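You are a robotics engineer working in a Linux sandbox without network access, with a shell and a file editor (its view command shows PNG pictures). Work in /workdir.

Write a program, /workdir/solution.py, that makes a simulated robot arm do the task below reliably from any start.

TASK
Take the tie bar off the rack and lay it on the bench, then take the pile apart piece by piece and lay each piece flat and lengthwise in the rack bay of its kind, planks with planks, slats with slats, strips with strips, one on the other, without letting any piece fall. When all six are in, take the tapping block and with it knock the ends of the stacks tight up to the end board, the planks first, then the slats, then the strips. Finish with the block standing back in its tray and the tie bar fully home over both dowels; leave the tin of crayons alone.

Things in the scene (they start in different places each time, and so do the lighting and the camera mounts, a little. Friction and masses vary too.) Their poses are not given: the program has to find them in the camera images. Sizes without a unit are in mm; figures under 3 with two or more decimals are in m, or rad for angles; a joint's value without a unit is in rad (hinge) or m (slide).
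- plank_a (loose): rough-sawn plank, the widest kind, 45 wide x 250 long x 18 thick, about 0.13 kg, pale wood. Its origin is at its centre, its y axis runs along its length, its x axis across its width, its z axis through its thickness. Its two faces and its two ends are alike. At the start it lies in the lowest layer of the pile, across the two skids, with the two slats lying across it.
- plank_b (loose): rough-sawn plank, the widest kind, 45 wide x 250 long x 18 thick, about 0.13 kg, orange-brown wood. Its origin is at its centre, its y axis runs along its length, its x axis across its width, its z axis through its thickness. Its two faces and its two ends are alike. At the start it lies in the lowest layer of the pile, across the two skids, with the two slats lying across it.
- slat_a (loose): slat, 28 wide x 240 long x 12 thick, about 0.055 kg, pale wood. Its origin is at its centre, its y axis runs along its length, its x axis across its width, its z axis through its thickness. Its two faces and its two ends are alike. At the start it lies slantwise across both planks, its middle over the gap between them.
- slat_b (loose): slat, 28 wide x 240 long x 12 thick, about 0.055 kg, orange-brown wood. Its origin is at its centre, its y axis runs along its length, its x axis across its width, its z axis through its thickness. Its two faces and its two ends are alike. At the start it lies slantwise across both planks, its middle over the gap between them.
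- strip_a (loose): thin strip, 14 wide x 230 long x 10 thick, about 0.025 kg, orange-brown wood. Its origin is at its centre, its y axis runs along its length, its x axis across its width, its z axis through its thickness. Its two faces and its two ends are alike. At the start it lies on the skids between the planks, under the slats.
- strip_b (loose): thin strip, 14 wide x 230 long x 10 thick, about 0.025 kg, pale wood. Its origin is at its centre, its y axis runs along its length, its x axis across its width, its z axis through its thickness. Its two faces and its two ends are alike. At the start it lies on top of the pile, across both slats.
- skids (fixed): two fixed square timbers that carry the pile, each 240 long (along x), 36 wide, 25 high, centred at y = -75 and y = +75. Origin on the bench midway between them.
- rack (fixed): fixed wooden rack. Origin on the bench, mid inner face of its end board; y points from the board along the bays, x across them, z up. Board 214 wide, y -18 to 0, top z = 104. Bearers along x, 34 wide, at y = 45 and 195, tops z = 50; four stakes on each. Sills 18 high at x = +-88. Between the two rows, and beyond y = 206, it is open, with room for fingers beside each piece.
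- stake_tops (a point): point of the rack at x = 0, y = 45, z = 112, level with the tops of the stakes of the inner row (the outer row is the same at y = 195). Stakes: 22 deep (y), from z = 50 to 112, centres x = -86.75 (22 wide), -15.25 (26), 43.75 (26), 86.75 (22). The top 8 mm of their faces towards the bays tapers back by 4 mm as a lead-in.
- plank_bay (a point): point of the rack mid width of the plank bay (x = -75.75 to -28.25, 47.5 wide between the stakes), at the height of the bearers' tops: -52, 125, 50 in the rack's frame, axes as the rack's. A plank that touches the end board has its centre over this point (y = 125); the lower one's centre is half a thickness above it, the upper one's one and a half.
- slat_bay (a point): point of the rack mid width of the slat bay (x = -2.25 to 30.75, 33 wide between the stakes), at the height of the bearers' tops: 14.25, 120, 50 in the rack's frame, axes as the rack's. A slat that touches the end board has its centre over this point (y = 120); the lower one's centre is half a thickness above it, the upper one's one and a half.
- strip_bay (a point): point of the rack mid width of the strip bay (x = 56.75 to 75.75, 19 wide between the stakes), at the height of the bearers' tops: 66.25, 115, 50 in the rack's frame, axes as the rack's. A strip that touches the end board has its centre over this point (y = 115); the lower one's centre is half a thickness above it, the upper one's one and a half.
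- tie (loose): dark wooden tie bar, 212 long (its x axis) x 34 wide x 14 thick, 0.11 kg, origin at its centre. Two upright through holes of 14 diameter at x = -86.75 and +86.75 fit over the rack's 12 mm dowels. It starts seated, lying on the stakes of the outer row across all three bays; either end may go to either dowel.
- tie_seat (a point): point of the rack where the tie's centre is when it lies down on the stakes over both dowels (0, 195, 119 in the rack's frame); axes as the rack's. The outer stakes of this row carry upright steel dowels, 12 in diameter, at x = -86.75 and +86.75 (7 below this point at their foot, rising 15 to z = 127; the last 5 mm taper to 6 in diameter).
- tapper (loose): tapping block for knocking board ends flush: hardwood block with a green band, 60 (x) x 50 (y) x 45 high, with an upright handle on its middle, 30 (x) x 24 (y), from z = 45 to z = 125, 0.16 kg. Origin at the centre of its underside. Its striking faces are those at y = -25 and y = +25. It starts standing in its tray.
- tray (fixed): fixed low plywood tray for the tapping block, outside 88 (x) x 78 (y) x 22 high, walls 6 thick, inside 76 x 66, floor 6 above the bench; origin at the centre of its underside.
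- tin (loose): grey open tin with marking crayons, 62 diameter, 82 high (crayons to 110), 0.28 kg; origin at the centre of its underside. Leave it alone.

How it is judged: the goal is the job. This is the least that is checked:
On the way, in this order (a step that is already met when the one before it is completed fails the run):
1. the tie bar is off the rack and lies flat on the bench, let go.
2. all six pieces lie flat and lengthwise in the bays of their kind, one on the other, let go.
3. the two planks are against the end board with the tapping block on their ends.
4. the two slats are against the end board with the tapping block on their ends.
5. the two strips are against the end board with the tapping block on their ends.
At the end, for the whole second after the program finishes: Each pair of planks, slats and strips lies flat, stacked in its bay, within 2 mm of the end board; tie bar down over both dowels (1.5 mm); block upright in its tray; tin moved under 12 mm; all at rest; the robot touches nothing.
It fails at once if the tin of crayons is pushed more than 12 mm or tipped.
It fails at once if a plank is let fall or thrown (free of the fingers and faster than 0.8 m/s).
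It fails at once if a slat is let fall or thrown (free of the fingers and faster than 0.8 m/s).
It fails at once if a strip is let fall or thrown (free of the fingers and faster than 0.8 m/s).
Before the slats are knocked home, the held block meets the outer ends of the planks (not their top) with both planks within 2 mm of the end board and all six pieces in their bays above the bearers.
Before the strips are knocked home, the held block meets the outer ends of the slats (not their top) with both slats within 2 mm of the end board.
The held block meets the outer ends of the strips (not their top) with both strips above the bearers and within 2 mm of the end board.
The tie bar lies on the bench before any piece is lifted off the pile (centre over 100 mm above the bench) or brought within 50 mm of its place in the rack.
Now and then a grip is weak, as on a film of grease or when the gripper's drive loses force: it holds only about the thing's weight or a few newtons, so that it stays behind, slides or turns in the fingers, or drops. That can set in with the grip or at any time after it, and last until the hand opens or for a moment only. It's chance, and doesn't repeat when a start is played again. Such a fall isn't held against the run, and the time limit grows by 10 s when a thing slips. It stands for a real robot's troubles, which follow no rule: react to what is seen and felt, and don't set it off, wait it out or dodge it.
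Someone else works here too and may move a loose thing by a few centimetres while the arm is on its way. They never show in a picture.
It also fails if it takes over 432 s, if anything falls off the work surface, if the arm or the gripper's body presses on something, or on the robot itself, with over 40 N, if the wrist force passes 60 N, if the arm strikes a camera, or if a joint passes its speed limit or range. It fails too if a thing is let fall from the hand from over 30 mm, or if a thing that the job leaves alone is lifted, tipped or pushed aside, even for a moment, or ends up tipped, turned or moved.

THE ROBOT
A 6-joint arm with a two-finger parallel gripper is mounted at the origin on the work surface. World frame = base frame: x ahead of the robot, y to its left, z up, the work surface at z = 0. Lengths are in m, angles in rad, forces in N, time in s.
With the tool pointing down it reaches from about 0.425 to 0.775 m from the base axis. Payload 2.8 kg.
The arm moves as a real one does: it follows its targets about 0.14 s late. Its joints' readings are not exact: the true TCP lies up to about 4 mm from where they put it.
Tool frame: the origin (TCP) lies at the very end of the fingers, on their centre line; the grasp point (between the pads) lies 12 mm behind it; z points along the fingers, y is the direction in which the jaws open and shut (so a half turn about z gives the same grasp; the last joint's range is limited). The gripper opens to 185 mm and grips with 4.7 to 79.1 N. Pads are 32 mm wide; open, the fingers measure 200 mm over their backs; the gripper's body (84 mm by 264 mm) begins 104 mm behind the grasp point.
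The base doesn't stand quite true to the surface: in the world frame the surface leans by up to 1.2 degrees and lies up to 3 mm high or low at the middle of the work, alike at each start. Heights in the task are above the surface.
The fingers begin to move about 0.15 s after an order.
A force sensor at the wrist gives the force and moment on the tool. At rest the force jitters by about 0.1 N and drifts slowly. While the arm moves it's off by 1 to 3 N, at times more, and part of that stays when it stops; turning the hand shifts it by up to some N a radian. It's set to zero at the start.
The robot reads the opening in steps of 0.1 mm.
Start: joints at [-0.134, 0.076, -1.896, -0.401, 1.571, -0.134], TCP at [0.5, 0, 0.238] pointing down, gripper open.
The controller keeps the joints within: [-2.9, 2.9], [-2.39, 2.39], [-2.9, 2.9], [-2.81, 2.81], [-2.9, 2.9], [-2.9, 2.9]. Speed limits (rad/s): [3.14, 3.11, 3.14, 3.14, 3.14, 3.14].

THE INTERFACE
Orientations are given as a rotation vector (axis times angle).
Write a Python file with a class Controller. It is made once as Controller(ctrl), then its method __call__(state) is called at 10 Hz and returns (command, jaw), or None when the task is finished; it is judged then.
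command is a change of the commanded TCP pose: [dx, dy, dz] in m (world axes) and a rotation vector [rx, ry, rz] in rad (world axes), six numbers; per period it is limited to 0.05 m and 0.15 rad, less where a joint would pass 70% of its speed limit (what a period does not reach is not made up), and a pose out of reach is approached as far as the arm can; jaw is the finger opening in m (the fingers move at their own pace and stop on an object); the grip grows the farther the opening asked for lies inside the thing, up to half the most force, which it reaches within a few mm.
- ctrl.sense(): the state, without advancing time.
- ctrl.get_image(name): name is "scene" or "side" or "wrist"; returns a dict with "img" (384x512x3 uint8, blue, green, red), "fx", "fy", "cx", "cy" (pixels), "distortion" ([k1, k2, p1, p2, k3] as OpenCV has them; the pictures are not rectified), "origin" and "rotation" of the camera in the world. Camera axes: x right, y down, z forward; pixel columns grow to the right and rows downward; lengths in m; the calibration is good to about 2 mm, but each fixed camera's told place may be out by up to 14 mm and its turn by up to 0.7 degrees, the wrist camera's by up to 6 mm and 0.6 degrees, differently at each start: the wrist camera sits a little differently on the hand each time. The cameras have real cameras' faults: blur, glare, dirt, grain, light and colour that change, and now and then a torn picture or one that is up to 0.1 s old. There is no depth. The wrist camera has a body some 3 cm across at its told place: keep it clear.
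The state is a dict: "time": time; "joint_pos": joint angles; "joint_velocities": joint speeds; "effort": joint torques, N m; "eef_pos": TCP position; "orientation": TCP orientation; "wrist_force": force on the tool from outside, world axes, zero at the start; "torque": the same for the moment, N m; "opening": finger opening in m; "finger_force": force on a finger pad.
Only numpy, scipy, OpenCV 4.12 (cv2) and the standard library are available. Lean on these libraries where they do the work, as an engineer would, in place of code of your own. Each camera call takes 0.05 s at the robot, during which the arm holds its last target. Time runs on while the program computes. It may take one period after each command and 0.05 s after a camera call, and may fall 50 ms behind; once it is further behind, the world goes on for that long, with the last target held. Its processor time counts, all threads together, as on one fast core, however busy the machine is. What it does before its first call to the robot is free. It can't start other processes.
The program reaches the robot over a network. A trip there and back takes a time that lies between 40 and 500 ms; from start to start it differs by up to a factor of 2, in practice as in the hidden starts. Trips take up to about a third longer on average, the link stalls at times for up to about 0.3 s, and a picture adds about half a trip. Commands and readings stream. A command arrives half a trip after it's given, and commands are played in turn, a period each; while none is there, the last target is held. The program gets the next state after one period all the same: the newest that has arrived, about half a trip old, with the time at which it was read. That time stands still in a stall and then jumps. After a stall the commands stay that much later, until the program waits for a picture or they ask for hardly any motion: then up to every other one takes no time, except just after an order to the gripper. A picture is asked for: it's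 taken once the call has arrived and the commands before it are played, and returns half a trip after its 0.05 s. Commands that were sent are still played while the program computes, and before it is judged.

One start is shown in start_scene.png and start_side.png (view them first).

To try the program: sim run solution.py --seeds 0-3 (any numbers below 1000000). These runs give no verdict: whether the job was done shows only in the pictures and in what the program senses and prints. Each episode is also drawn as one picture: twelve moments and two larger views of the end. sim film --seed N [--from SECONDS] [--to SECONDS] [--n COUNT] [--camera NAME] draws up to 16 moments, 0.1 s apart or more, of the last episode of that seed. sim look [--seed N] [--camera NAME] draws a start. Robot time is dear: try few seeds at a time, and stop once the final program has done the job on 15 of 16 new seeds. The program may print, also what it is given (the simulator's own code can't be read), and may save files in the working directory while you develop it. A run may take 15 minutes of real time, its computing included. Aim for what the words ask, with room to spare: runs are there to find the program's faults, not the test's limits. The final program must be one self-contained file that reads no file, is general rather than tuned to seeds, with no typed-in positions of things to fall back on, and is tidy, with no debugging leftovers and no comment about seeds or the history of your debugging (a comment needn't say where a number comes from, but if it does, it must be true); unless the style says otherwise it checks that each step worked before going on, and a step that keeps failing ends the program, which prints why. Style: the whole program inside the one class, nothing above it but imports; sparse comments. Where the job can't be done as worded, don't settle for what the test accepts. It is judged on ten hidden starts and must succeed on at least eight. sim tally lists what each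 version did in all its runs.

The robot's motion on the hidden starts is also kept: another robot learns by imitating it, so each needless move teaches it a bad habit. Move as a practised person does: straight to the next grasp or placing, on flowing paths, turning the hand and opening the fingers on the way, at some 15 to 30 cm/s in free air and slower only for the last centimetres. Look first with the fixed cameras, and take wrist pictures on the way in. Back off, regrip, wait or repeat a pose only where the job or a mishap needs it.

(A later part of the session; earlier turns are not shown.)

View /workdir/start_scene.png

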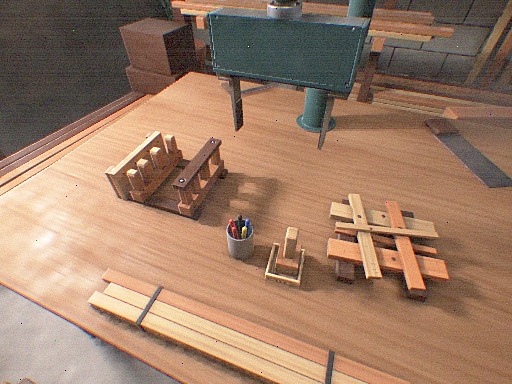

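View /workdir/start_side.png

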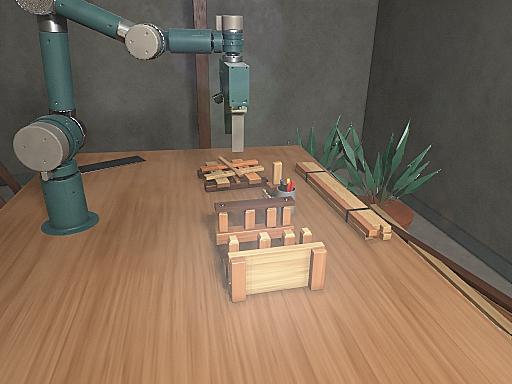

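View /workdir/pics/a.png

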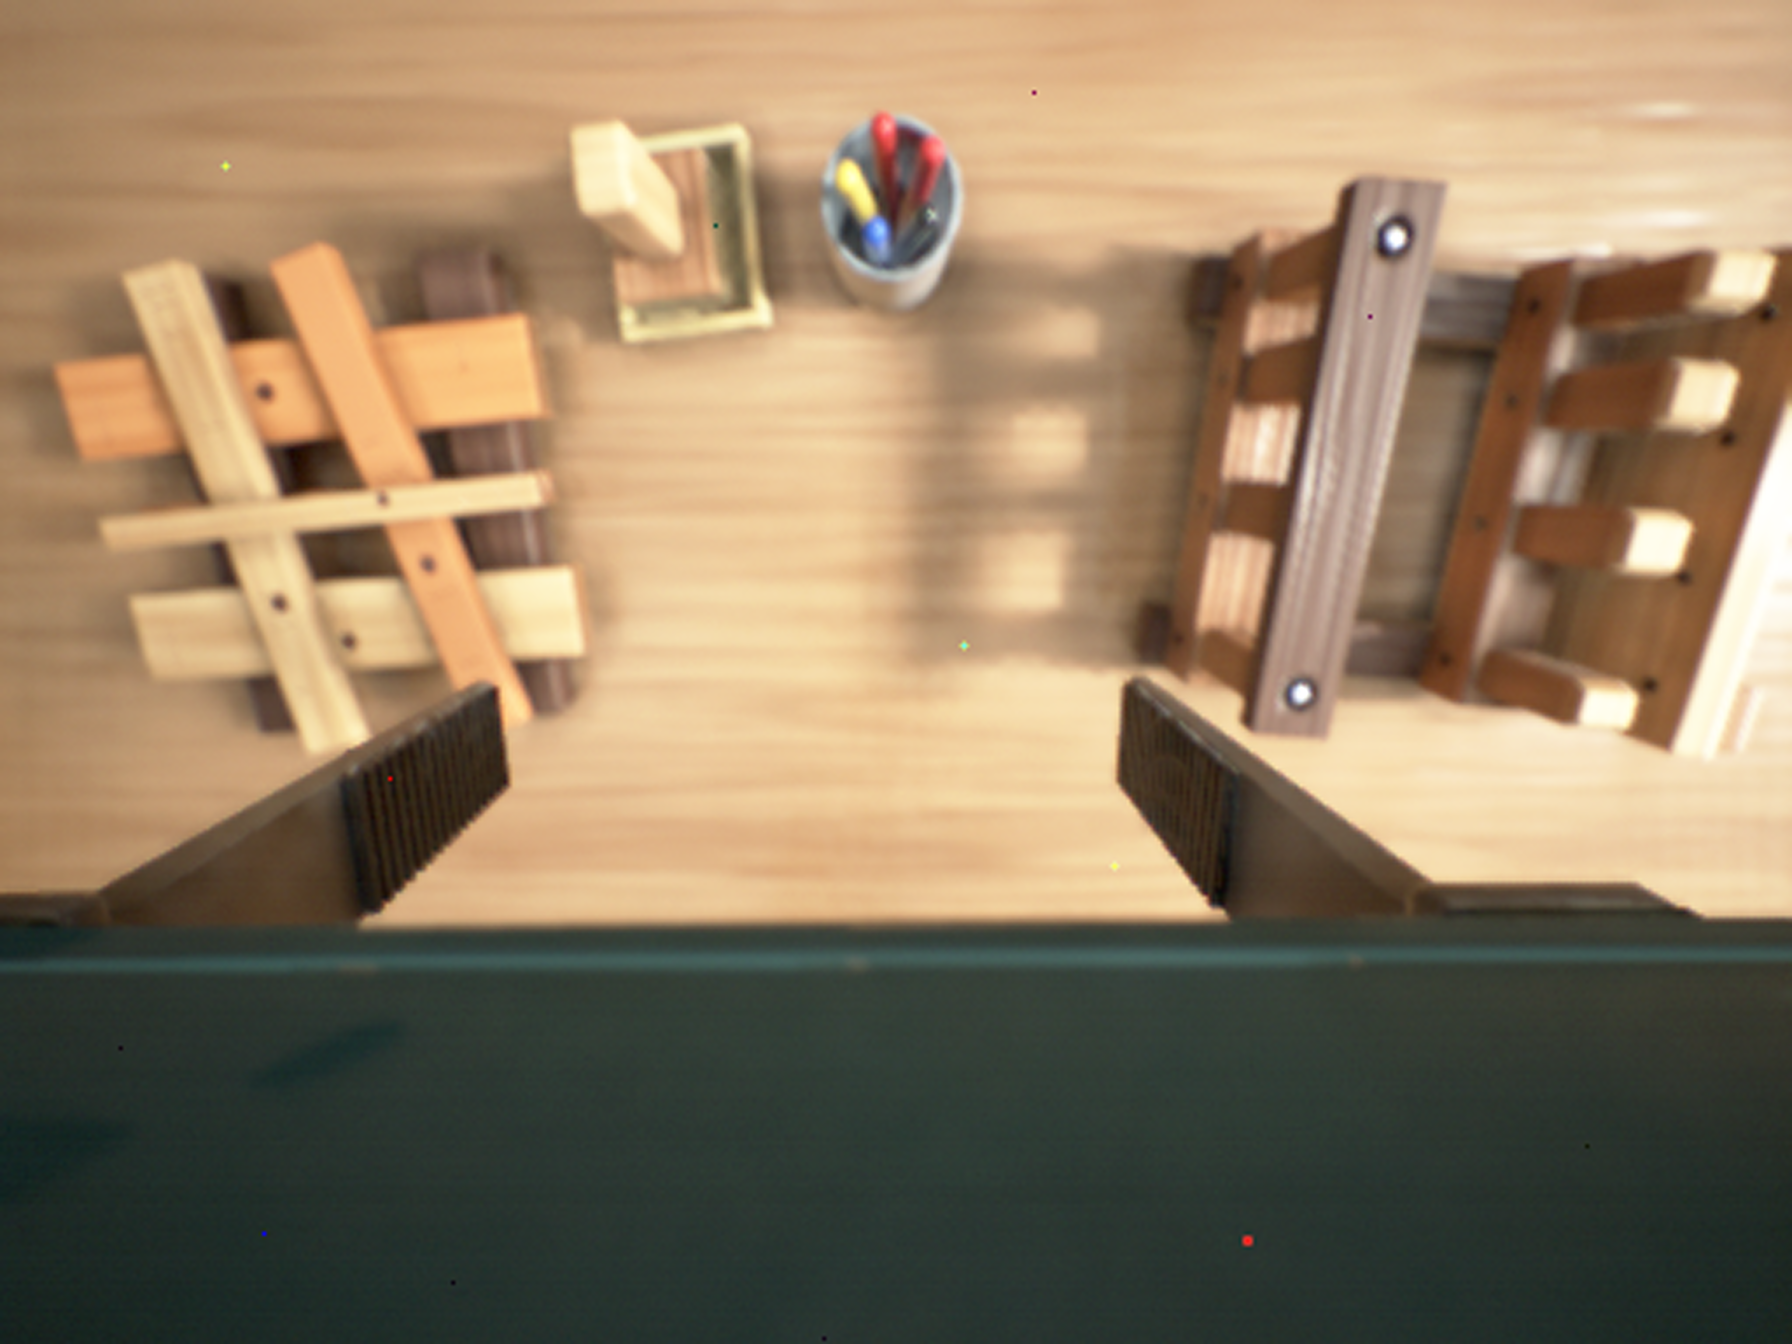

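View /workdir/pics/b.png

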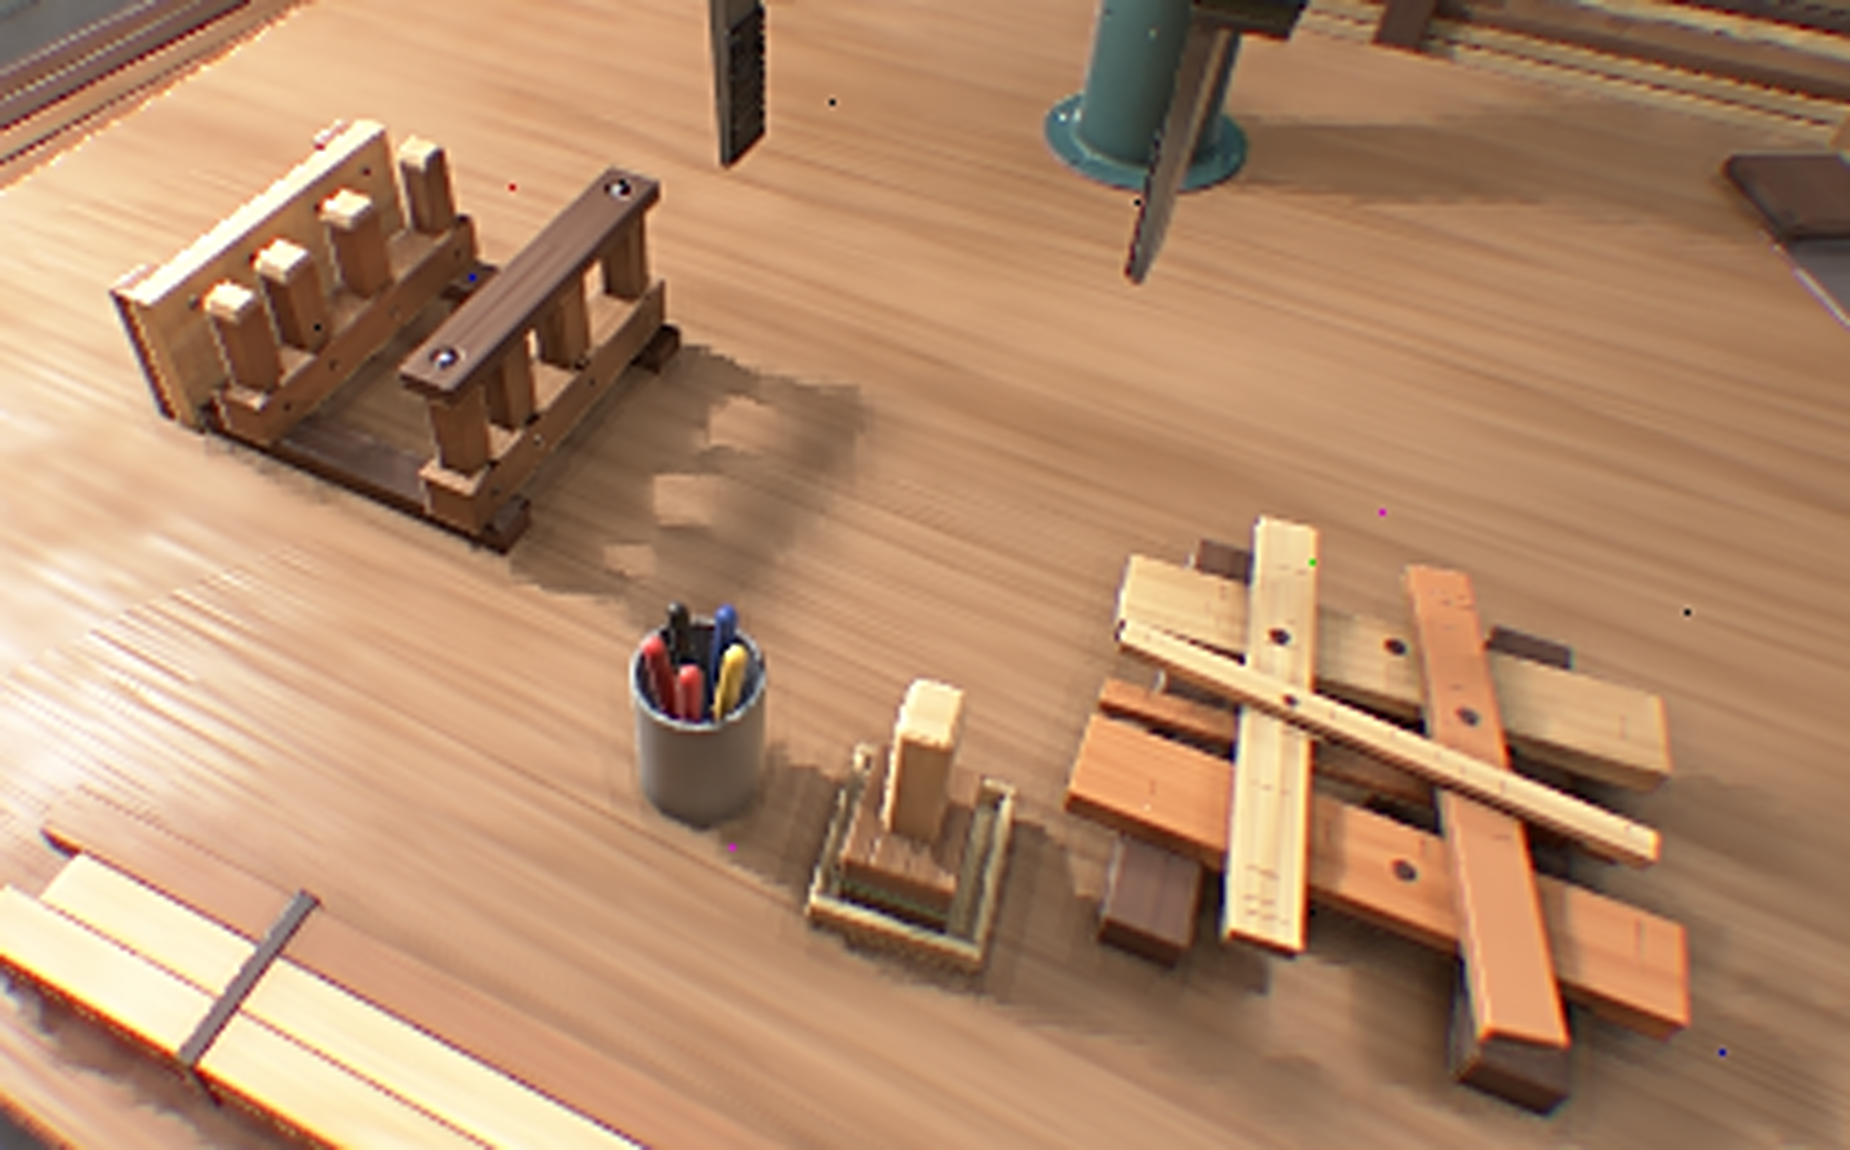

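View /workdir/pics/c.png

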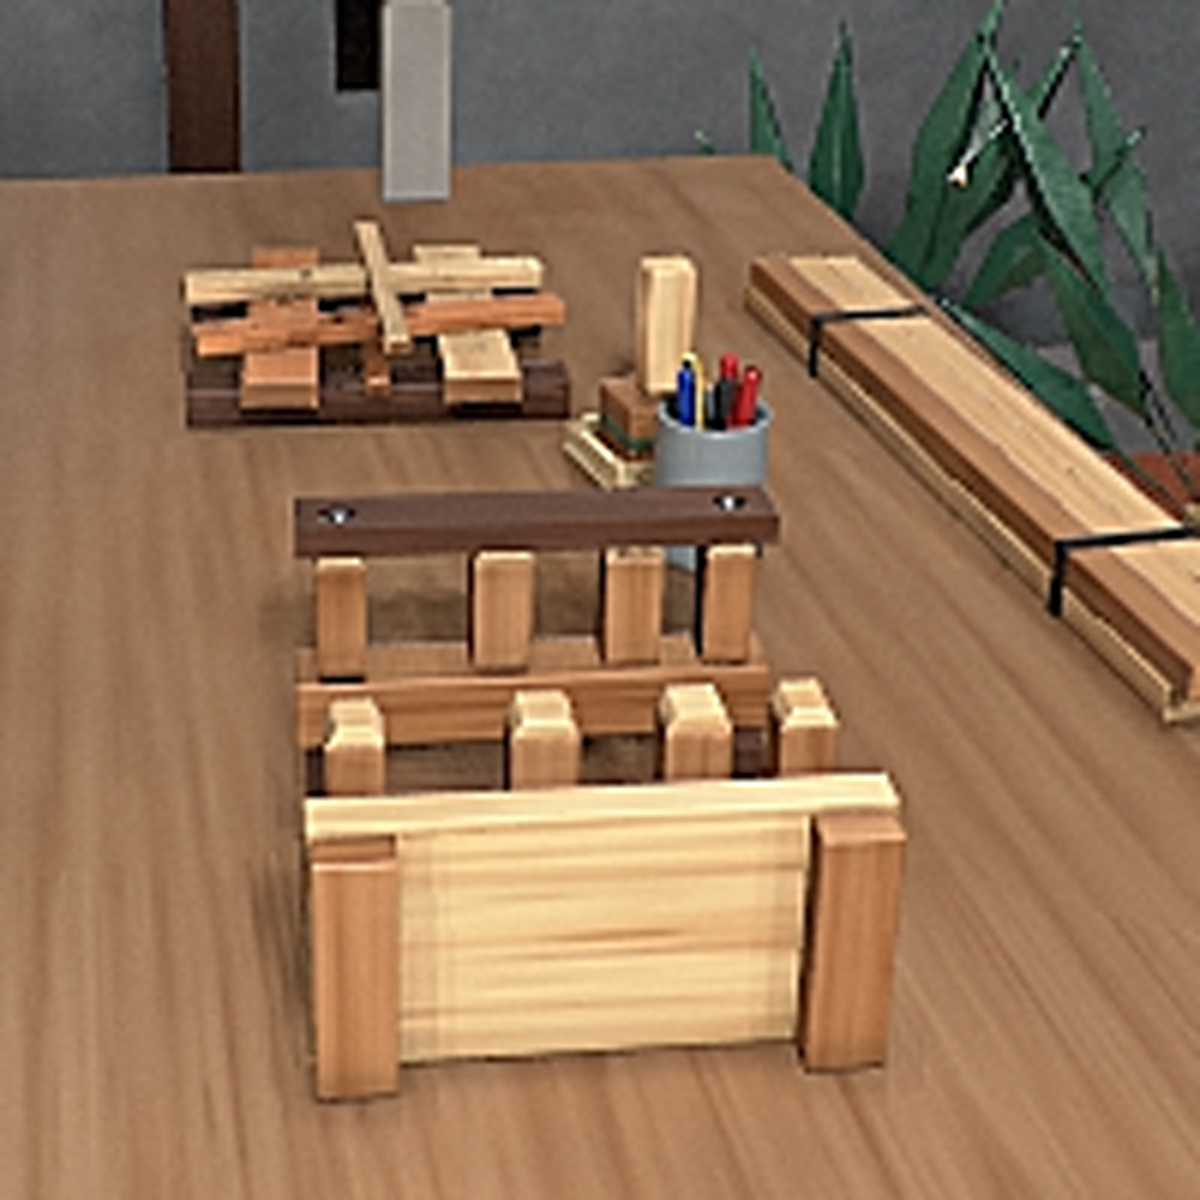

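```bash
cd /workdir; cat > probe1.py <<'E'
import numpy as np, pickle, time, os
from scipy.spatial.transform import Rotation as Rot
class Controller:
    def __init__(s, ctrl):
        s.c=ctrl; s.g=s.run(); s.log=[]; s.pics=[]; s.jaw=.185
        s.p=np.array([.5,0,.238]); s.yaw=0
    def __call__(s, st):
        s.st=st
        try: d=next(s.g)
        except StopIteration:
            pickle.dump((s.log,s.pics),open('d/p1_%d.pkl'%(s.pics[0]['origin'][0]*1e4),'wb')); return None
        s.log.append((st,s.p.copy(),s.yaw,s.jaw))
        return d,s.jaw
    def step(s,p,yaw):
        d=np.r_[p-s.p,0,0,yaw-s.yaw]; s.p=np.array(p); s.yaw=yaw; return d
    def go(s,p,yaw,v=.2):
        p0,y0=s.p.copy(),s.yaw; p=np.array(p)
        n=int(max(np.linalg.norm(p-p0)/v,abs(yaw-y0)/.75,.4)*10)+1
        for i in range(1,n+1):
            u=i/n; u=u*u*(3-2*u); yield s.step(p0+(p-p0)*u,y0+(yaw-y0)*u)
    def wait(s,n):
        for i in range(n): yield np.zeros(6)
    def pic(s,n):
        im=s.c.get_image(n); im['name']=n; im['st']=s.c.sense(); im['cmd']=(s.p.copy(),s.yaw,s.jaw); s.pics.append(im)
    def touch(s):
        yield from s.wait(6)
        f0=s.st['wrist_force'].copy()
        while s.st['wrist_force'][2]-f0[2]<3 and s.p[2]>-.015:
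            yield s.step(s.p-[0,0,.0005],s.yaw)
        yield from s.wait(8)
        print('touch',s.p,s.st['eef_pos'],s.st['wrist_force']-f0)
    def run(s):
        for n in ('scene','side','wrist'): s.pic(n)
        h=-np.pi/2
        for p,y,j in [((.55,-.2,.21),0,.07),((.55,-.28,.17),h,.045),((.55,-.28,.25),h,.185),((.66,.08,.2),0,.06),((.55,.3,.16),0,.06),((.55,.3,.16),h,.04),((.55,.3,.11),h,.08)]:
            s.jaw=j
            yield from s.go(p,y)
            s.pic('wrist')
            yield from s.wait(3)
            s.pic('wrist'); s.pic('scene')
        s.jaw=.02
        yield from s.go((.55,.3,.16),h)
        for p in [(.48,.02),(.6,-.02)]:
            yield from s.go((*p,.16),0)
            yield from s.go((*p,.012),0)
            yield from s.touch()
            s.pic('wrist'); s.pic('scene'); s.pic('side')
            yield from s.go((*p,.06),0)
E
sim run probe1.py --seeds 2-4; ls d pics
```

```text
seed 2: stopped at 33.30 s: the force at the wrist passed 60 N (33.3 s)
  peaks (forces smoothed over 0.04 s; joint_speed as a share of its limit): {'wrist_N': 60.12, 'joint_speed': 0.46}
seed 3: stopped at 31.28 s: the force at the wrist passed 60 N (31.28 s)
  peaks (forces smoothed over 0.04 s; joint_speed as a share of its limit): {'wrist_N': 60.11, 'joint_speed': 0.46}
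seed 4: stopped at 31.28 s: the force at the wrist passed 60 N (31.28 s)
  peaks (forces smoothed over 0.04 s; joint_speed as a share of its limit): {'wrist_N': 60.12, 'joint_speed': 0.46}
seed 2 drawn, picture: /workdir/pics/film_11_2.png
seed 3 drawn, picture: /workdir/pics/film_11_3.png
seed 4 drawn, picture: /workdir/pics/film_11_4.png
3 run
d:
start0.pkl
start1.pkl
start2.pkl
start3.pkl
start4.pkl
start5.pkl
start6.pkl
start7.pkl

pics:
a.png
b.png
c.png
film_11_2.png
film_11_3.png
film_11_4.png
scene.png
side.png
wrist.png
```

View /workdir/pics/film_11_3.png

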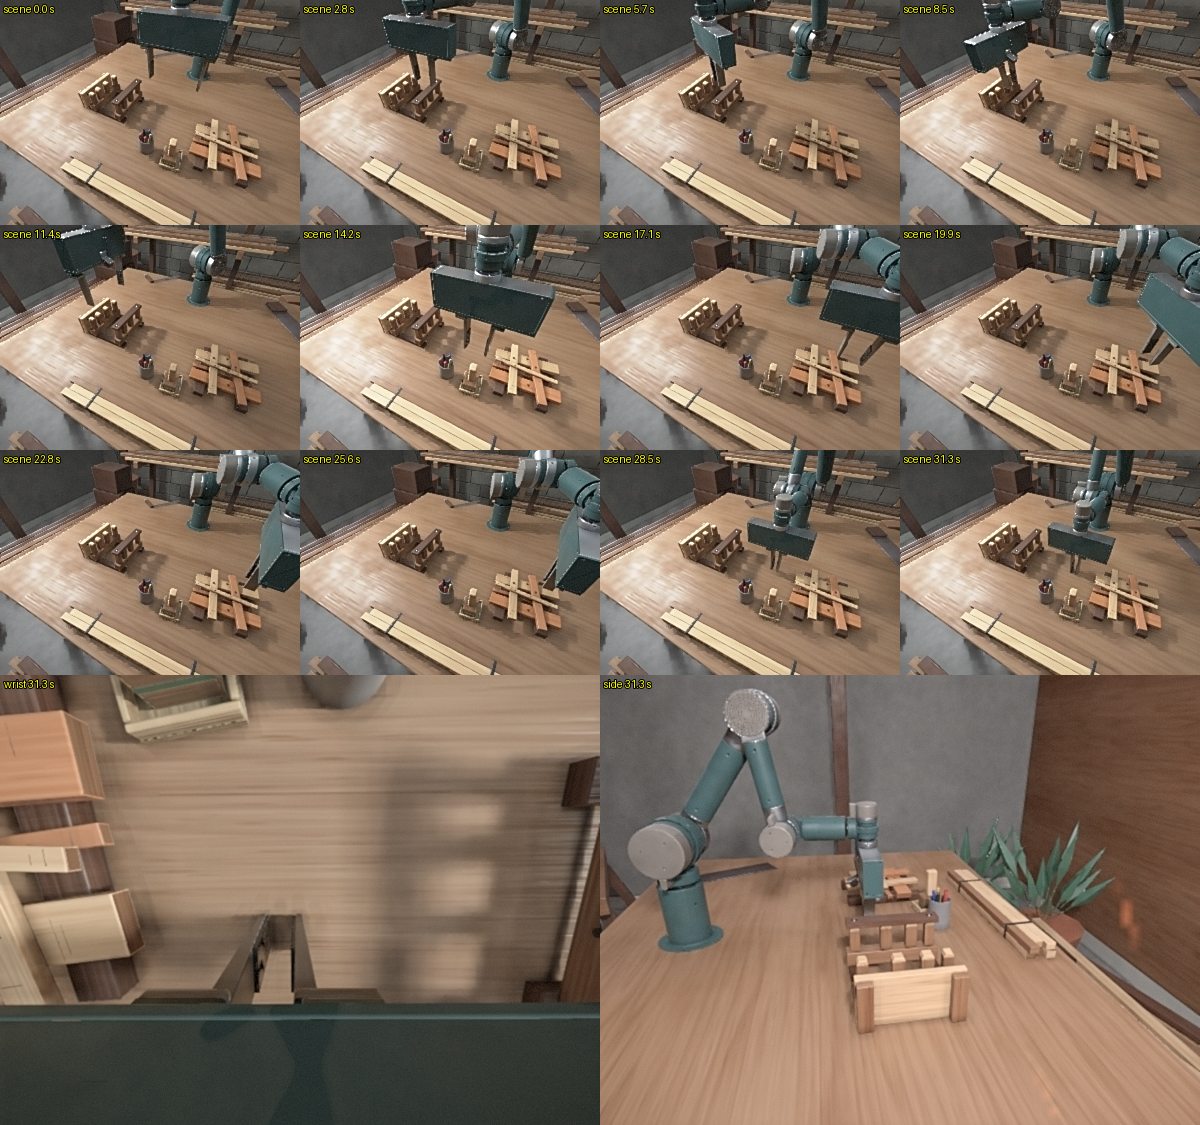

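```bash
cd /workdir; python3 - <<'E'
s=open('probe1.py').read()
s=s.replace("""            pickle.dump((s.log,s.pics),open('d/p1_%d.pkl'%(s.pics[0]['origin'][0]*1e4),'wb')); return None
        s.log.append((st,s.p.copy(),s.yaw,s.jaw))""","""            return None
        s.put(('log',(st,s.p.copy(),s.yaw,s.jaw)))""")
s=s.replace("s.pics.append(im)","s.pics.append(im); s.put(('pic',im))")
s=s.replace("    def step(","""    def put(s,x):
        with open('d/p1_%d.pkl'%(s.pics[0]['origin'][0]*1e4),'ab') as f: pickle.dump(x,f)
    def step(""")
s=s.replace("f0[2]<3","f0[2]<1.5").replace(".0005]",".00015]").replace("[(.48,.02),(.6,-.02)]","[(.48,.02)]").replace("(*p,.012)","(*p,.011)")
open('probe1.py','w').write(s)
E
sim run probe1.py --seeds 2-4; ls d
```

```text
seed 2: ran (35.75 s)
  peaks (forces smoothed over 0.04 s; joint_speed as a share of its limit): {'wrist_N': 1.9, 'joint_speed': 0.46}
  printed:
    touch [0.48   0.02   0.0107] [0.48000668 0.02000598 0.01119752] [0.71823613 0.01892542 1.45003888]
seed 3: ran (38.53 s)
  peaks (forces smoothed over 0.04 s; joint_speed as a share of its limit): {'wrist_N': 24.66, 'joint_speed': 0.46}
  printed:
    touch [0.48   0.02   0.0032] [0.48008191 0.01998068 0.00448335] [-13.40815415   1.35759103  20.82473592]
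seed 4: ran (38.56 s)
  peaks (forces smoothed over 0.04 s; joint_speed as a share of its limit): {'wrist_N': 28.64, 'joint_speed': 0.46}
  printed:
    touch [0.48    0.02    0.00305] [0.4800934  0.01997937 0.00446666] [-15.4564013    1.86365744  24.14368232]
seed 2 drawn, picture: /workdir/pics/film_14_2.png
seed 3 drawn, picture: /workdir/pics/film_14_3.png
seed 4 drawn, picture: /workdir/pics/film_14_4.png
3 run
p1_10063.pkl
p1_9641.pkl
p1_9837.pkl
start0.pkl
start1.pkl
start2.pkl
start3.pkl
start4.pkl
start5.pkl
start6.pkl
start7.pkl
```

```bash
cd /workdir; cat > ld.py <<'E'
import pickle
def load(f):
    o={}
    with open(f,'rb') as h:
        while True:
            try: k,v=pickle.load(h)
            except EOFError: break
            o.setdefault(k,[]).append(v)
    return o
E
mv d/p1_9641.pkl d/p1_2.pkl; mv d/p1_9837.pkl d/p1_3.pkl; mv d/p1_10063.pkl d/p1_4.pkl
cat > m2.py <<'E'
from ld import *
import numpy as np,cv2
from scipy.spatial.transform import Rotation as Rot
np.set_printoptions(precision=4,suppress=True,linewidth=200)
o=load('d/p1_3.pkl')
for st,p,y,j in o['log'][:45]+o['log'][-90:-60]+o['log'][-32:]:
    print('%.2f'%st['time'],p*1e3,(st['eef_pos']*1e3).round(2),'%.3f'%y,(Rot.from_rotvec(st['orientation'])*Rot.from_rotvec([np.pi,0,0])).as_rotvec(),st['wrist_force'].round(1),j,round(st['opening'],4))
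for im in o['pic']:
    if im['name']=='wrist':
        st=im['st'];R=Rot.from_rotvec(st['orientation'])
        print('%.2f'%st['time'],R.inv().apply(im['origin']-st['eef_pos']),(R.inv()*Rot.from_rotvec(im['rotation'])).as_rotvec(),st['joint_pos'])
W=[im['img'] for im in o['pic'] if im['name']=='wrist'][2::2]
W=W+[[im['img'] for im in o['pic'] if im['name']=='wrist'][-1]]
cv2.imwrite('pics/a.png',np.vstack([np.hstack(W[:4]),np.hstack(W[4:8])]))
E
python3 m2.py
```

View /workdir/pics/a.png

```text
0.00 [501.1645  -4.6582 237.3479] [499.52   0.08 237.71] 0.000 [ 0.0003  0.0019 -0.    ] [0. 0. 0.] 0.07 0.1846
1.39 [504.3576 -17.4305 235.5597] [499.52   0.07 237.71] 0.000 [ 0.0003  0.0019 -0.    ] [-0.   0.  -0.1] 0.07 0.1846
1.52 [509.1285 -36.5139 232.8881] [499.52   0.08 237.71] 0.000 [ 0.0002  0.0019 -0.    ] [-0.1  0.  -0.1] 0.07 0.1846
1.62 [515.0263 -60.1052 229.5853] [499.52   0.08 237.71] 0.000 [ 0.0002  0.0019 -0.    ] [0.1 0.  0. ] 0.07 0.1846
1.73 [521.6003 -86.4012 225.9038] [499.51   0.08 237.71] 0.000 [ 0.0002  0.0019 -0.    ] [-0.  -0.  -0.1] 0.07 0.1846
1.81 [ 528.3997 -113.5988  222.0962] [499.52  -0.54 237.71] 0.000 [0.0003 0.0019 0.0007] [ 0.1  0.6 -0.3] 0.07 0.1846
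1.92 [ 534.9737 -139.8948  218.4147] [500.23  -7.35 236.24] 0.000 [0.0006 0.0038 0.003 ] [-0.   0.5 -1.3] 0.07 0.1729
2.02 [ 540.8715 -163.4861  215.1119] [504.51 -21.66 234.65] 0.000 [0.0004 0.0023 0.0028] [-0.8  2.3  1.1] 0.07 0.155
2.11 [ 545.6424 -182.5695  212.4403] [509.42 -39.85 232.26] 0.000 [0.0004 0.002  0.0018] [-1.7  1.6  0.8] 0.07 0.1379
2.18 [ 548.8355 -195.3418  210.6521] [513.73 -57.19 229.72] 0.000 [0.0006 0.0024 0.0012] [-0.5  0.4 -0.8] 0.07 0.1238
2.33 [ 550. -200.  210.] [522.82 -93.78 224.47] 0.000 [0.0009 0.0029 0.0003] [1.7 0.4 0.4] 0.07 0.0972
2.42 [ 550. -200.  210.] [ 528.86 -118.22  220.96] 0.000 [ 0.0011  0.0031 -0.0003] [-0.8 -1.2  3.2] 0.07 0.08
3.06 [ 550. -200.  210.] [ 550.31 -199.7   211.03] 0.000 [-0.0009 -0.0017  0.0003] [-0.1 -0.1 -0.2] 0.07 0.07
3.14 [ 550. -200.  210.] [ 550.41 -199.75  211.16] 0.000 [-0.001  -0.002   0.0006] [-0.1 -0.  -0.3] 0.07 0.07
3.24 [ 550.     -200.5269  209.7365] [ 550.51 -199.8   211.28] -0.010 [-0.0011 -0.0022  0.0007] [ 0.1 -0.2 -0.3] 0.045 0.07
4.50 [ 550.     -202.0387  208.9807] [ 549.94 -200.04  210.44] -0.040 [ 0.      0.0001 -0.0001] [-0.2 -0.  -0.2] 0.045 0.07
4.60 [ 550.     -204.4315  207.7843] [ 549.93 -200.04  210.43] -0.087 [ 0.0001  0.0001 -0.0001] [-0.1 -0.1 -0.1] 0.045 0.07
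4.71 [ 550.     -207.6018  206.1991] [ 549.93 -200.04  210.44] -0.149 [ 0.0001  0.0001 -0.0001] [-0.1  0.1 -0.3] 0.045 0.07
4.78 [ 550.     -211.4458  204.2771] [ 549.93 -200.04  210.44] -0.225 [ 0.      0.0001 -0.0001] [-0.1 -0.1 -0.2] 0.045 0.07
4.94 [ 550.     -215.8601  202.07  ] [ 549.98 -200.45  210.36] -0.311 [ 0.0001  0.0001 -0.008 ] [-0.5  0.2 -0.4] 0.045 0.0636
5.03 [ 550.     -220.7407  199.6296] [ 549.74 -201.23  209.7 ] -0.407 [ 0.0005  0.0011 -0.0262] [ 0.3  0.1 -0.7] 0.045 0.0495
5.13 [ 550.     -225.9842  197.0079] [ 549.12 -202.55  208.3 ] -0.510 [ 0.0015  0.0033 -0.0593] [ 0.8  0.  -0.1] 0.045 0.0456
5.22 [ 550.     -231.4869  194.2566] [ 548.61 -204.34  206.77] -0.618 [ 0.0023  0.0051 -0.1001] [-0.1 -1.1  0.2] 0.045 0.045
5.31 [ 550.     -237.145   191.4275] [ 548.7  -207.3   205.41] -0.729 [ 0.002   0.0049 -0.1573] [ 0.9 -0.5 -0.8] 0.045 0.045
5.42 [ 550.     -242.855   188.5725] [ 548.77 -211.5   203.41] -0.841 [ 0.0018  0.0048 -0.2391] [0.  0.8 0.7] 0.045 0.045
5.53 [ 550.     -248.5131  185.7434] [ 548.75 -216.71  200.76] -0.953 [ 0.0016  0.005  -0.3416] [ 0.1  0.3 -0.5] 0.045 0.045
5.62 [ 550.     -254.0158  182.9921] [ 548.75 -221.24  198.48] -1.061 [ 0.0015  0.0051 -0.4305] [ 0.3 -0.1  0.5] 0.045 0.045
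5.72 [ 550.     -259.2593  180.3704] [ 548.75 -226.5   195.83] -1.164 [ 0.0013  0.0052 -0.5338] [-1.2  0.4  1.9] 0.045 0.045
5.83 [ 550.     -264.1399  177.93  ] [ 548.74 -232.01  193.06] -1.259 [ 0.001   0.0053 -0.6418] [ 0.6 -0.5 -0.4] 0.045 0.045
5.94 [ 550.     -268.5542  175.7229] [ 548.72 -238.54  189.75] -1.346 [ 0.0007  0.0055 -0.7694] [0.5 1.  0.1] 0.045 0.045
6.04 [ 550.     -272.3982  173.8009] [ 548.72 -243.92  187.05] -1.422 [ 0.0005  0.0056 -0.8754] [-0.5 -1.6  1.1] 0.045 0.045
6.13 [ 550.     -275.5685  172.2157] [ 548.73 -248.94  184.55] -1.484 [ 0.0003  0.0056 -0.9743] [ 0.6 -1.9 -0.1] 0.045 0.045
6.22 [ 550.     -277.9613  171.0193] [ 548.72 -253.45  182.27] -1.531 [ 0.0001  0.0057 -1.0627] [-1.3 -0.3 -0.2] 0.045 0.045
6.33 [ 550.     -279.4731  170.2635] [ 548.71 -259.49  179.21] -1.560 [-0.0002  0.0058 -1.1808] [-0.6  0.2 -1.5] 0.045 0.045
6.40 [ 550. -280.  170.] [ 548.7  -262.71  177.58] -1.571 [-0.0004  0.0059 -1.2438] [ 1.1  1.  -1.7] 0.045 0.045
6.50 [ 550. -280.  170.] [ 548.69 -267.16  175.33] -1.571 [-0.0006  0.006  -1.3309] [-0.5 -0.8  0.3] 0.045 0.045
7.12 [ 550. -280.  170.] [ 549.59 -279.73  170.15] -1.571 [-0.0004  0.0019 -1.5693] [ 0.1 -0.5 -0.3] 0.045 0.045
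7.22 [ 550. -280.  170.] [ 549.75 -279.83  170.3 ] -1.571 [-0.0003  0.0011 -1.5704] [-0.  -0.7 -0.4] 0.045 0.045
7.38 [ 550.   -280.    178.32] [ 549.89 -279.93  170.42] -1.571 [-0.0001  0.0005 -1.5707] [-0.2 -0.7 -0.1] 0.185 0.045
8.52 [ 550.   -280.    198.16] [ 550.02 -280.01  170.54] -1.571 [ 0.     -0.0001 -1.5708] [-0.  -0.6 -0.2] 0.185 0.045
8.64 [ 550.   -280.    221.84] [ 550.02 -280.01  170.54] -1.571 [ 0.     -0.0001 -1.5708] [-0.2 -0.7 -0.2] 0.185 0.045
8.74 [ 550.   -280.    241.68] [ 550.02 -280.    170.54] -1.571 [ 0.     -0.0001 -1.5708] [-0.  -0.6 -0.3] 0.185 0.045
8.84 [ 550. -280.  250.] [ 550.09 -280.05  170.62] -1.571 [ 0.     -0.0003 -1.5708] [-0.7 -0.3 -1.2] 0.185 0.045
8.92 [ 550. -280.  250.] [ 550.34 -280.22  171.85] -1.571 [-0.0002  0.0009 -1.5708] [ 0.4 -1.3 -1.4] 0.185 0.045
9.60 [ 550. -280.  250.] [ 549.97 -279.98  248.42] -1.571 [-0.0005  0.0025 -1.5708] [-0.2 -0.7 -0.1] 0.185 0.1653
26.27 [512.5019 150.0076 160.    ] [538.71 254.77 160.49] -0.729 [-0.002   0.0014 -1.3094] [0.9 0.7 0.7] 0.02 0.02
26.38 [507.551  130.2041 160.    ] [534.8  238.74 160.55] -0.618 [-0.0019  0.0015 -1.2199] [ 1.8 -1.8 -1. ] 0.02 0.02
26.45 [502.7362 110.9448 160.    ] [531.61 225.71 160.59] -0.510 [-0.0018  0.0015 -1.1472] [ 1.8  0.3 -0.5] 0.02 0.02
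26.50 [498.1481  92.5926 160.    ] [529.38 216.64 160.61] -0.407 [-0.0017  0.0016 -1.0965] [-1.2  0.7 -0.1] 0.02 0.02
26.68 [493.8776  75.5102 160.    ] [521.04 182.74 160.71] -0.311 [-0.0014  0.0017 -0.9073] [ 0.1  0.3 -0.5] 0.02 0.02
26.77 [490.0151  60.0605 160.    ] [516.62 164.86 160.71] -0.225 [-0.0012  0.0018 -0.8071] [ 2.3  0.4 -1.3] 0.02 0.02
26.88 [486.6515  46.6062 160.    ] [511.67 145.02 160.72] -0.149 [-0.0011  0.002  -0.6965] [ 0.7 -0.3 -0.3] 0.02 0.02
26.98 [483.8776  35.5102 160.    ] [506.79 125.41 160.76] -0.087 [-0.0009  0.002  -0.5872] [-0.2 -0.8 -0.9] 0.02 0.02
27.06 [481.7838  27.1353 160.    ] [502.84 109.56 160.77] -0.040 [-0.0007  0.002  -0.4987] [ 1.  -1.1 -0.7] 0.02 0.02
27.16 [480.4611  21.8443 160.    ] [498.3   91.42 160.77] -0.010 [-0.0005  0.0021 -0.3975] [-0.8 -0.5  0.2] 0.02 0.02
27.20 [480.  20. 160.] [496.49  84.22 160.78] 0.000 [-0.0005  0.0021 -0.3575] [-1.6 -0.7 -1.6] 0.02 0.02
27.38 [480.      20.     153.5977] [489.68  57.1  160.77] 0.000 [-0.0002  0.0021 -0.2063] [0.1 0.3 0.9] 0.02 0.02
27.48 [480.      20.     136.7188] [486.46  44.37 160.77] 0.000 [-0.0001  0.0021 -0.1355] [ 0.2  0.  -1.1] 0.02 0.02
27.57 [480.      20.     112.8555] [483.86  34.09 160.76] 0.000 [ 0.      0.0021 -0.0786] [ 0.8 -1.3 -2.2] 0.02 0.02
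27.68 [480.   20.   85.5] [481.96  26.63 160.75] 0.000 [ 0.0001  0.0021 -0.0375] [-0.2 -1.6  0.5] 0.02 0.02
27.76 [480.      20.      58.1445] [481.01  22.84 160.75] 0.000 [ 0.0001  0.002  -0.0169] [-0.6 -1.   0.1] 0.02 0.02
27.86 [480.      20.      34.2813] [481.53  20.76 160.56] 0.000 [-0.0004 -0.0039 -0.0051] [-0.2 -0.   0.7] 0.02 0.02
27.98 [480.      20.      17.4023] [482.94  20.22 152.08] 0.000 [-0.0011 -0.0113 -0.0009] [ 1.1 -1.   0.6] 0.02 0.02
28.04 [480.  20.  11.] [483.33  20.17 140.77] 0.000 [-0.0012 -0.012  -0.0002] [ 0.2 -0.2  1.1] 0.02 0.02
28.16 [480.  20.  11.] [483.32  20.17 113.26] 0.000 [-0.001  -0.0101  0.0003] [ 2.5 -0.9 -1.5] 0.02 0.02
28.27 [480.  20.  11.] [482.81  20.22  81.3 ] 0.000 [-0.0007 -0.007   0.0003] [ 0.1 -0.5 -0.9] 0.02 0.02
28.35 [480.  20.  11.] [482.18  20.28  61.02] 0.000 [-0.0004 -0.0044  0.0004] [-1.2  0.2  1.6] 0.02 0.02
28.43 [480.  20.  11.] [481.32  20.36  42.66] 0.000 [-0.0002 -0.0016  0.0004] [1.8 0.5 0.9] 0.02 0.02
28.55 [480.  20.  11.] [479.78  20.51  20.55] 0.000 [0.0003 0.003  0.0004] [ 0.3  0.2 -2.3] 0.02 0.02
28.67 [480.  20.  11.] [479.66  20.52  12.97] 0.000 [0.0003 0.0027 0.0005] [-0.1 -0.3 -1.5] 0.02 0.02
28.75 [480.    20.    10.85] [480.66  20.4   12.95] 0.000 [-0.0001 -0.0012  0.0006] [ 0.5  0.2 -0.1] 0.02 0.02
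28.87 [480.   20.   10.7] [481.28  20.06  13.45] 0.000 [-0.0004 -0.0039  0.0002] [0.1 0.3 0. ] 0.02 0.02
28.95 [480.    20.    10.55] [481.01  19.98  13.04] 0.000 [-0.0003 -0.0032 -0.    ] [ 0.1 -0.4 -0.2] 0.02 0.02
29.05 [480.   20.   10.4] [480.56  19.97  12.39] 0.000 [-0.0002 -0.0018 -0.0001] [ 0.   0.1 -0.2] 0.02 0.02
29.13 [480.    20.    10.25] [480.33  19.97  12.02] 0.000 [-0.0001 -0.0011 -0.0001] [ 0.   0.  -0.2] 0.02 0.02
32.02 [480.   20.    5.9] [480.    20.     7.36] 0.000 [-0.  0. -0.] [0.1 0.  0. ] 0.02 0.02
32.10 [480.    20.     5.75] [480.01  20.     7.25] 0.000 [-0.  0. -0.] [-0.  -0.1 -0. ] 0.02 0.02
32.27 [480.   20.    5.6] [480.  20.   7.] 0.000 [-0.  0. -0.] [0.2 0.  0. ] 0.02 0.02
32.33 [480.    20.     5.45] [480.    20.     6.89] 0.000 [-0.  0. -0.] [ 0.  -0.  -0.1] 0.02 0.02
32.45 [480.   20.    5.3] [480.    20.     6.72] 0.000 [-0.  0. -0.] [ 0.1 -0.1  0. ] 0.02 0.02
32.58 [480.    20.     5.15] [480.    20.     6.53] 0.000 [-0.  0. -0.] [ 0.2 -0.2 -0. ] 0.02 0.02
32.66 [480.  20.   5.] [480.    20.     6.41] 0.000 [-0.  0. -0.] [ 0.1 -0.1 -0. ] 0.02 0.02
32.74 [480.    20.     4.85] [480.01  20.     6.28] 0.000 [-0. -0. -0.] [ 0.  -0.1 -0.1] 0.02 0.02
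32.83 [480.   20.    4.7] [480.01  20.     6.16] 0.000 [-0.  0. -0.] [-0.1  0.   0.2] 0.02 0.02
32.94 [480.    20.     4.55] [480.    20.     5.98] 0.000 [-0.  0. -0.] [ 0.1 -0.2  0. ] 0.02 0.02
33.00 [480.   20.    4.4] [480.    20.     5.89] 0.000 [-0.  0. -0.] [-0.  -0.1  0.1] 0.02 0.02
33.17 [480.    20.     4.25] [480.    20.     5.64] 0.000 [-0.  0. -0.] [0.  0.2 0.1] 0.02 0.02
33.24 [480.   20.    4.1] [480.    20.     5.53] 0.000 [-0.  0. -0.] [0.1 0.2 0.2] 0.02 0.02
33.35 [480.    20.     3.95] [480.01  20.     5.37] 0.000 [-0.  0. -0.] [ 0.1 -0.2  0.1] 0.02 0.02
33.45 [480.   20.    3.8] [480.01  20.     5.22] 0.000 [-0. -0. -0.] [ 0.2 -0.1  0.1] 0.02 0.02
33.52 [480.    20.     3.65] [480.01  20.     5.11] 0.000 [-0. -0. -0.] [ 0.3 -0.1  0.3] 0.02 0.02
33.68 [480.   20.    3.5] [480.    20.     4.87] 0.000 [-0.  0. -0.] [ 0.1  0.2 -0.2] 0.02 0.02
33.71 [480.    20.     3.35] [480.    20.     4.83] 0.000 [-0.  0. -0.] [ 0.1  0.4 -0. ] 0.02 0.02
33.85 [480.   20.    3.2] [480.01  19.99   4.63] 0.000 [-0. -0. -0.] [-0.3  0.4  0.6] 0.02 0.02
33.98 [480.   20.    3.2] [480.04  19.99   4.57] 0.000 [-0.0001 -0.0003 -0.0001] [-3.3  0.5  5.6] 0.02 0.02
34.07 [480.   20.    3.2] [480.04  19.99   4.55] 0.000 [-0.0001 -0.0005 -0.0001] [-5.5  0.6  9.1] 0.02 0.02
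34.17 [480.   20.    3.2] [480.05  19.99   4.53] 0.000 [-0.0001 -0.0008 -0.0001] [-7.9  0.9 12.7] 0.02 0.02
34.27 [480.   20.    3.2] [480.06  19.98   4.51] 0.000 [-0.0002 -0.0011 -0.0001] [-9.9  1.2 15.9] 0.02 0.02
34.37 [480.   20.    3.2] [480.08  19.98   4.49] 0.000 [-0.0002 -0.0013 -0.0001] [-11.8   1.4  19. ] 0.02 0.02
34.48 [480.   20.    3.2] [480.08  19.98   4.48] 0.000 [-0.0002 -0.0015 -0.0001] [-13.    1.6  20.8] 0.02 0.02
34.55 [480.   20.    3.2] [480.08  19.98   4.48] 0.000 [-0.0002 -0.0016 -0.0001] [-12.8   1.5  20.9] 0.02 0.02
34.67 [480.   20.    3.2] [480.08  19.98   4.48] 0.000 [-0.0002 -0.0016 -0.0001] [-13.1   1.5  20.9] 0.02 0.02
34.76 [480.      20.       9.1072] [480.08  19.98   4.48] 0.000 [-0.0002 -0.0016 -0.0001] [-12.9   1.5  20.7] 0.02 0.02
36.48 [480.      20.      23.1936] [480.08  19.98   4.48] 0.000 [-0.0003 -0.0016 -0.0001] [-13.1   1.6  20.8] 0.02 0.02
36.59 [480.      20.      40.0064] [480.08  19.98   4.48] 0.000 [-0.0002 -0.0016 -0.0001] [-13.1   1.6  20.9] 0.02 0.02
36.69 [480.      20.      54.0928] [480.08  19.98   4.48] 0.000 [-0.0002 -0.0016 -0.0001] [-13.1   1.5  20.7] 0.02 0.02
36.80 [480.  20.  60.] [480.08  19.98   4.49] 0.000 [-0.0002 -0.0016 -0.0001] [-12.3   1.5  18.9] 0.02 0.02
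1.26 [ 0.079   0.0159 -0.2098] [-0.1932 -0.1925  1.5612] [-0.134   0.0767 -1.8965 -0.4005  1.5708 -0.134 ]
2.95 [ 0.0765  0.0072 -0.21  ] [-0.1941 -0.1954  1.5621] [-0.4624  0.3285 -1.6813 -0.4402  1.5708 -0.4617]
3.83 [ 0.0791  0.0156 -0.2099] [-0.1931 -0.1921  1.5608] [-0.4633  0.3297 -1.6796 -0.4385  1.5708 -0.4632]
7.10 [ 0.0783  0.0143 -0.2093] [-0.1987 -0.1889  1.5384] [-0.5794  0.4594 -1.6385 -0.5253  1.5708  0.9897]
7.88 [ 0.079   0.0159 -0.2098] [-0.1932 -0.1925  1.5612] [-0.5794  0.4594 -1.6385 -0.5272  1.5708  0.9914]
9.47 [ 0.0793  0.0154 -0.1959] [-0.1915 -0.1928  1.5611] [-0.5794  0.3785 -1.4607 -0.2702  1.5708  0.9914]
10.32 [ 0.079   0.0159 -0.2097] [-0.1932 -0.1925  1.5612] [-0.5794  0.3749 -1.4589 -0.2629  1.5708  0.9915]
13.57 [ 0.0754  0.0252 -0.2124] [-0.189  -0.1944  1.5922] [ 0.0191  0.5417 -1.3779 -0.35    1.5708  0.0218]
14.49 [ 0.079   0.0159 -0.2098] [-0.1931 -0.1924  1.5612] [ 0.0201  0.544  -1.3757 -0.3488  1.5708  0.02  ]
16.83 [ 0.0855  0.0292 -0.2149] [-0.1906 -0.1908  1.5582] [ 0.392   0.4949 -1.6185 -0.5432  1.5708  0.3916]
17.72 [ 0.0792  0.016  -0.2101] [-0.1925 -0.1923  1.5614] [ 0.3922  0.4958 -1.6192 -0.5438  1.5708  0.3925]
20.98 [ 0.0793  0.0141 -0.2098] [-0.1948 -0.1896  1.5383] [ 0.3927  0.4958 -1.6193 -0.5438  1.5708  1.9623]
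21.82 [ 0.079   0.0159 -0.2098] [-0.1932 -0.1925  1.5612] [ 0.3927  0.4958 -1.6193 -0.5438  1.5708  1.9633]
23.38 [ 0.0789  0.0157 -0.2168] [-0.1938 -0.191   1.5614] [ 0.3927  0.5758 -1.6925 -0.697   1.5708  1.9633]
24.23 [ 0.079   0.0159 -0.2098] [-0.1932 -0.1925  1.5612] [ 0.3927  0.5758 -1.6941 -0.6994  1.5708  1.9633]
35.31 [ 0.079   0.0159 -0.2098] [-0.1932 -0.1925  1.5612] [-0.0979  0.6325 -2.3356 -1.3988  1.5707 -0.0978]
```

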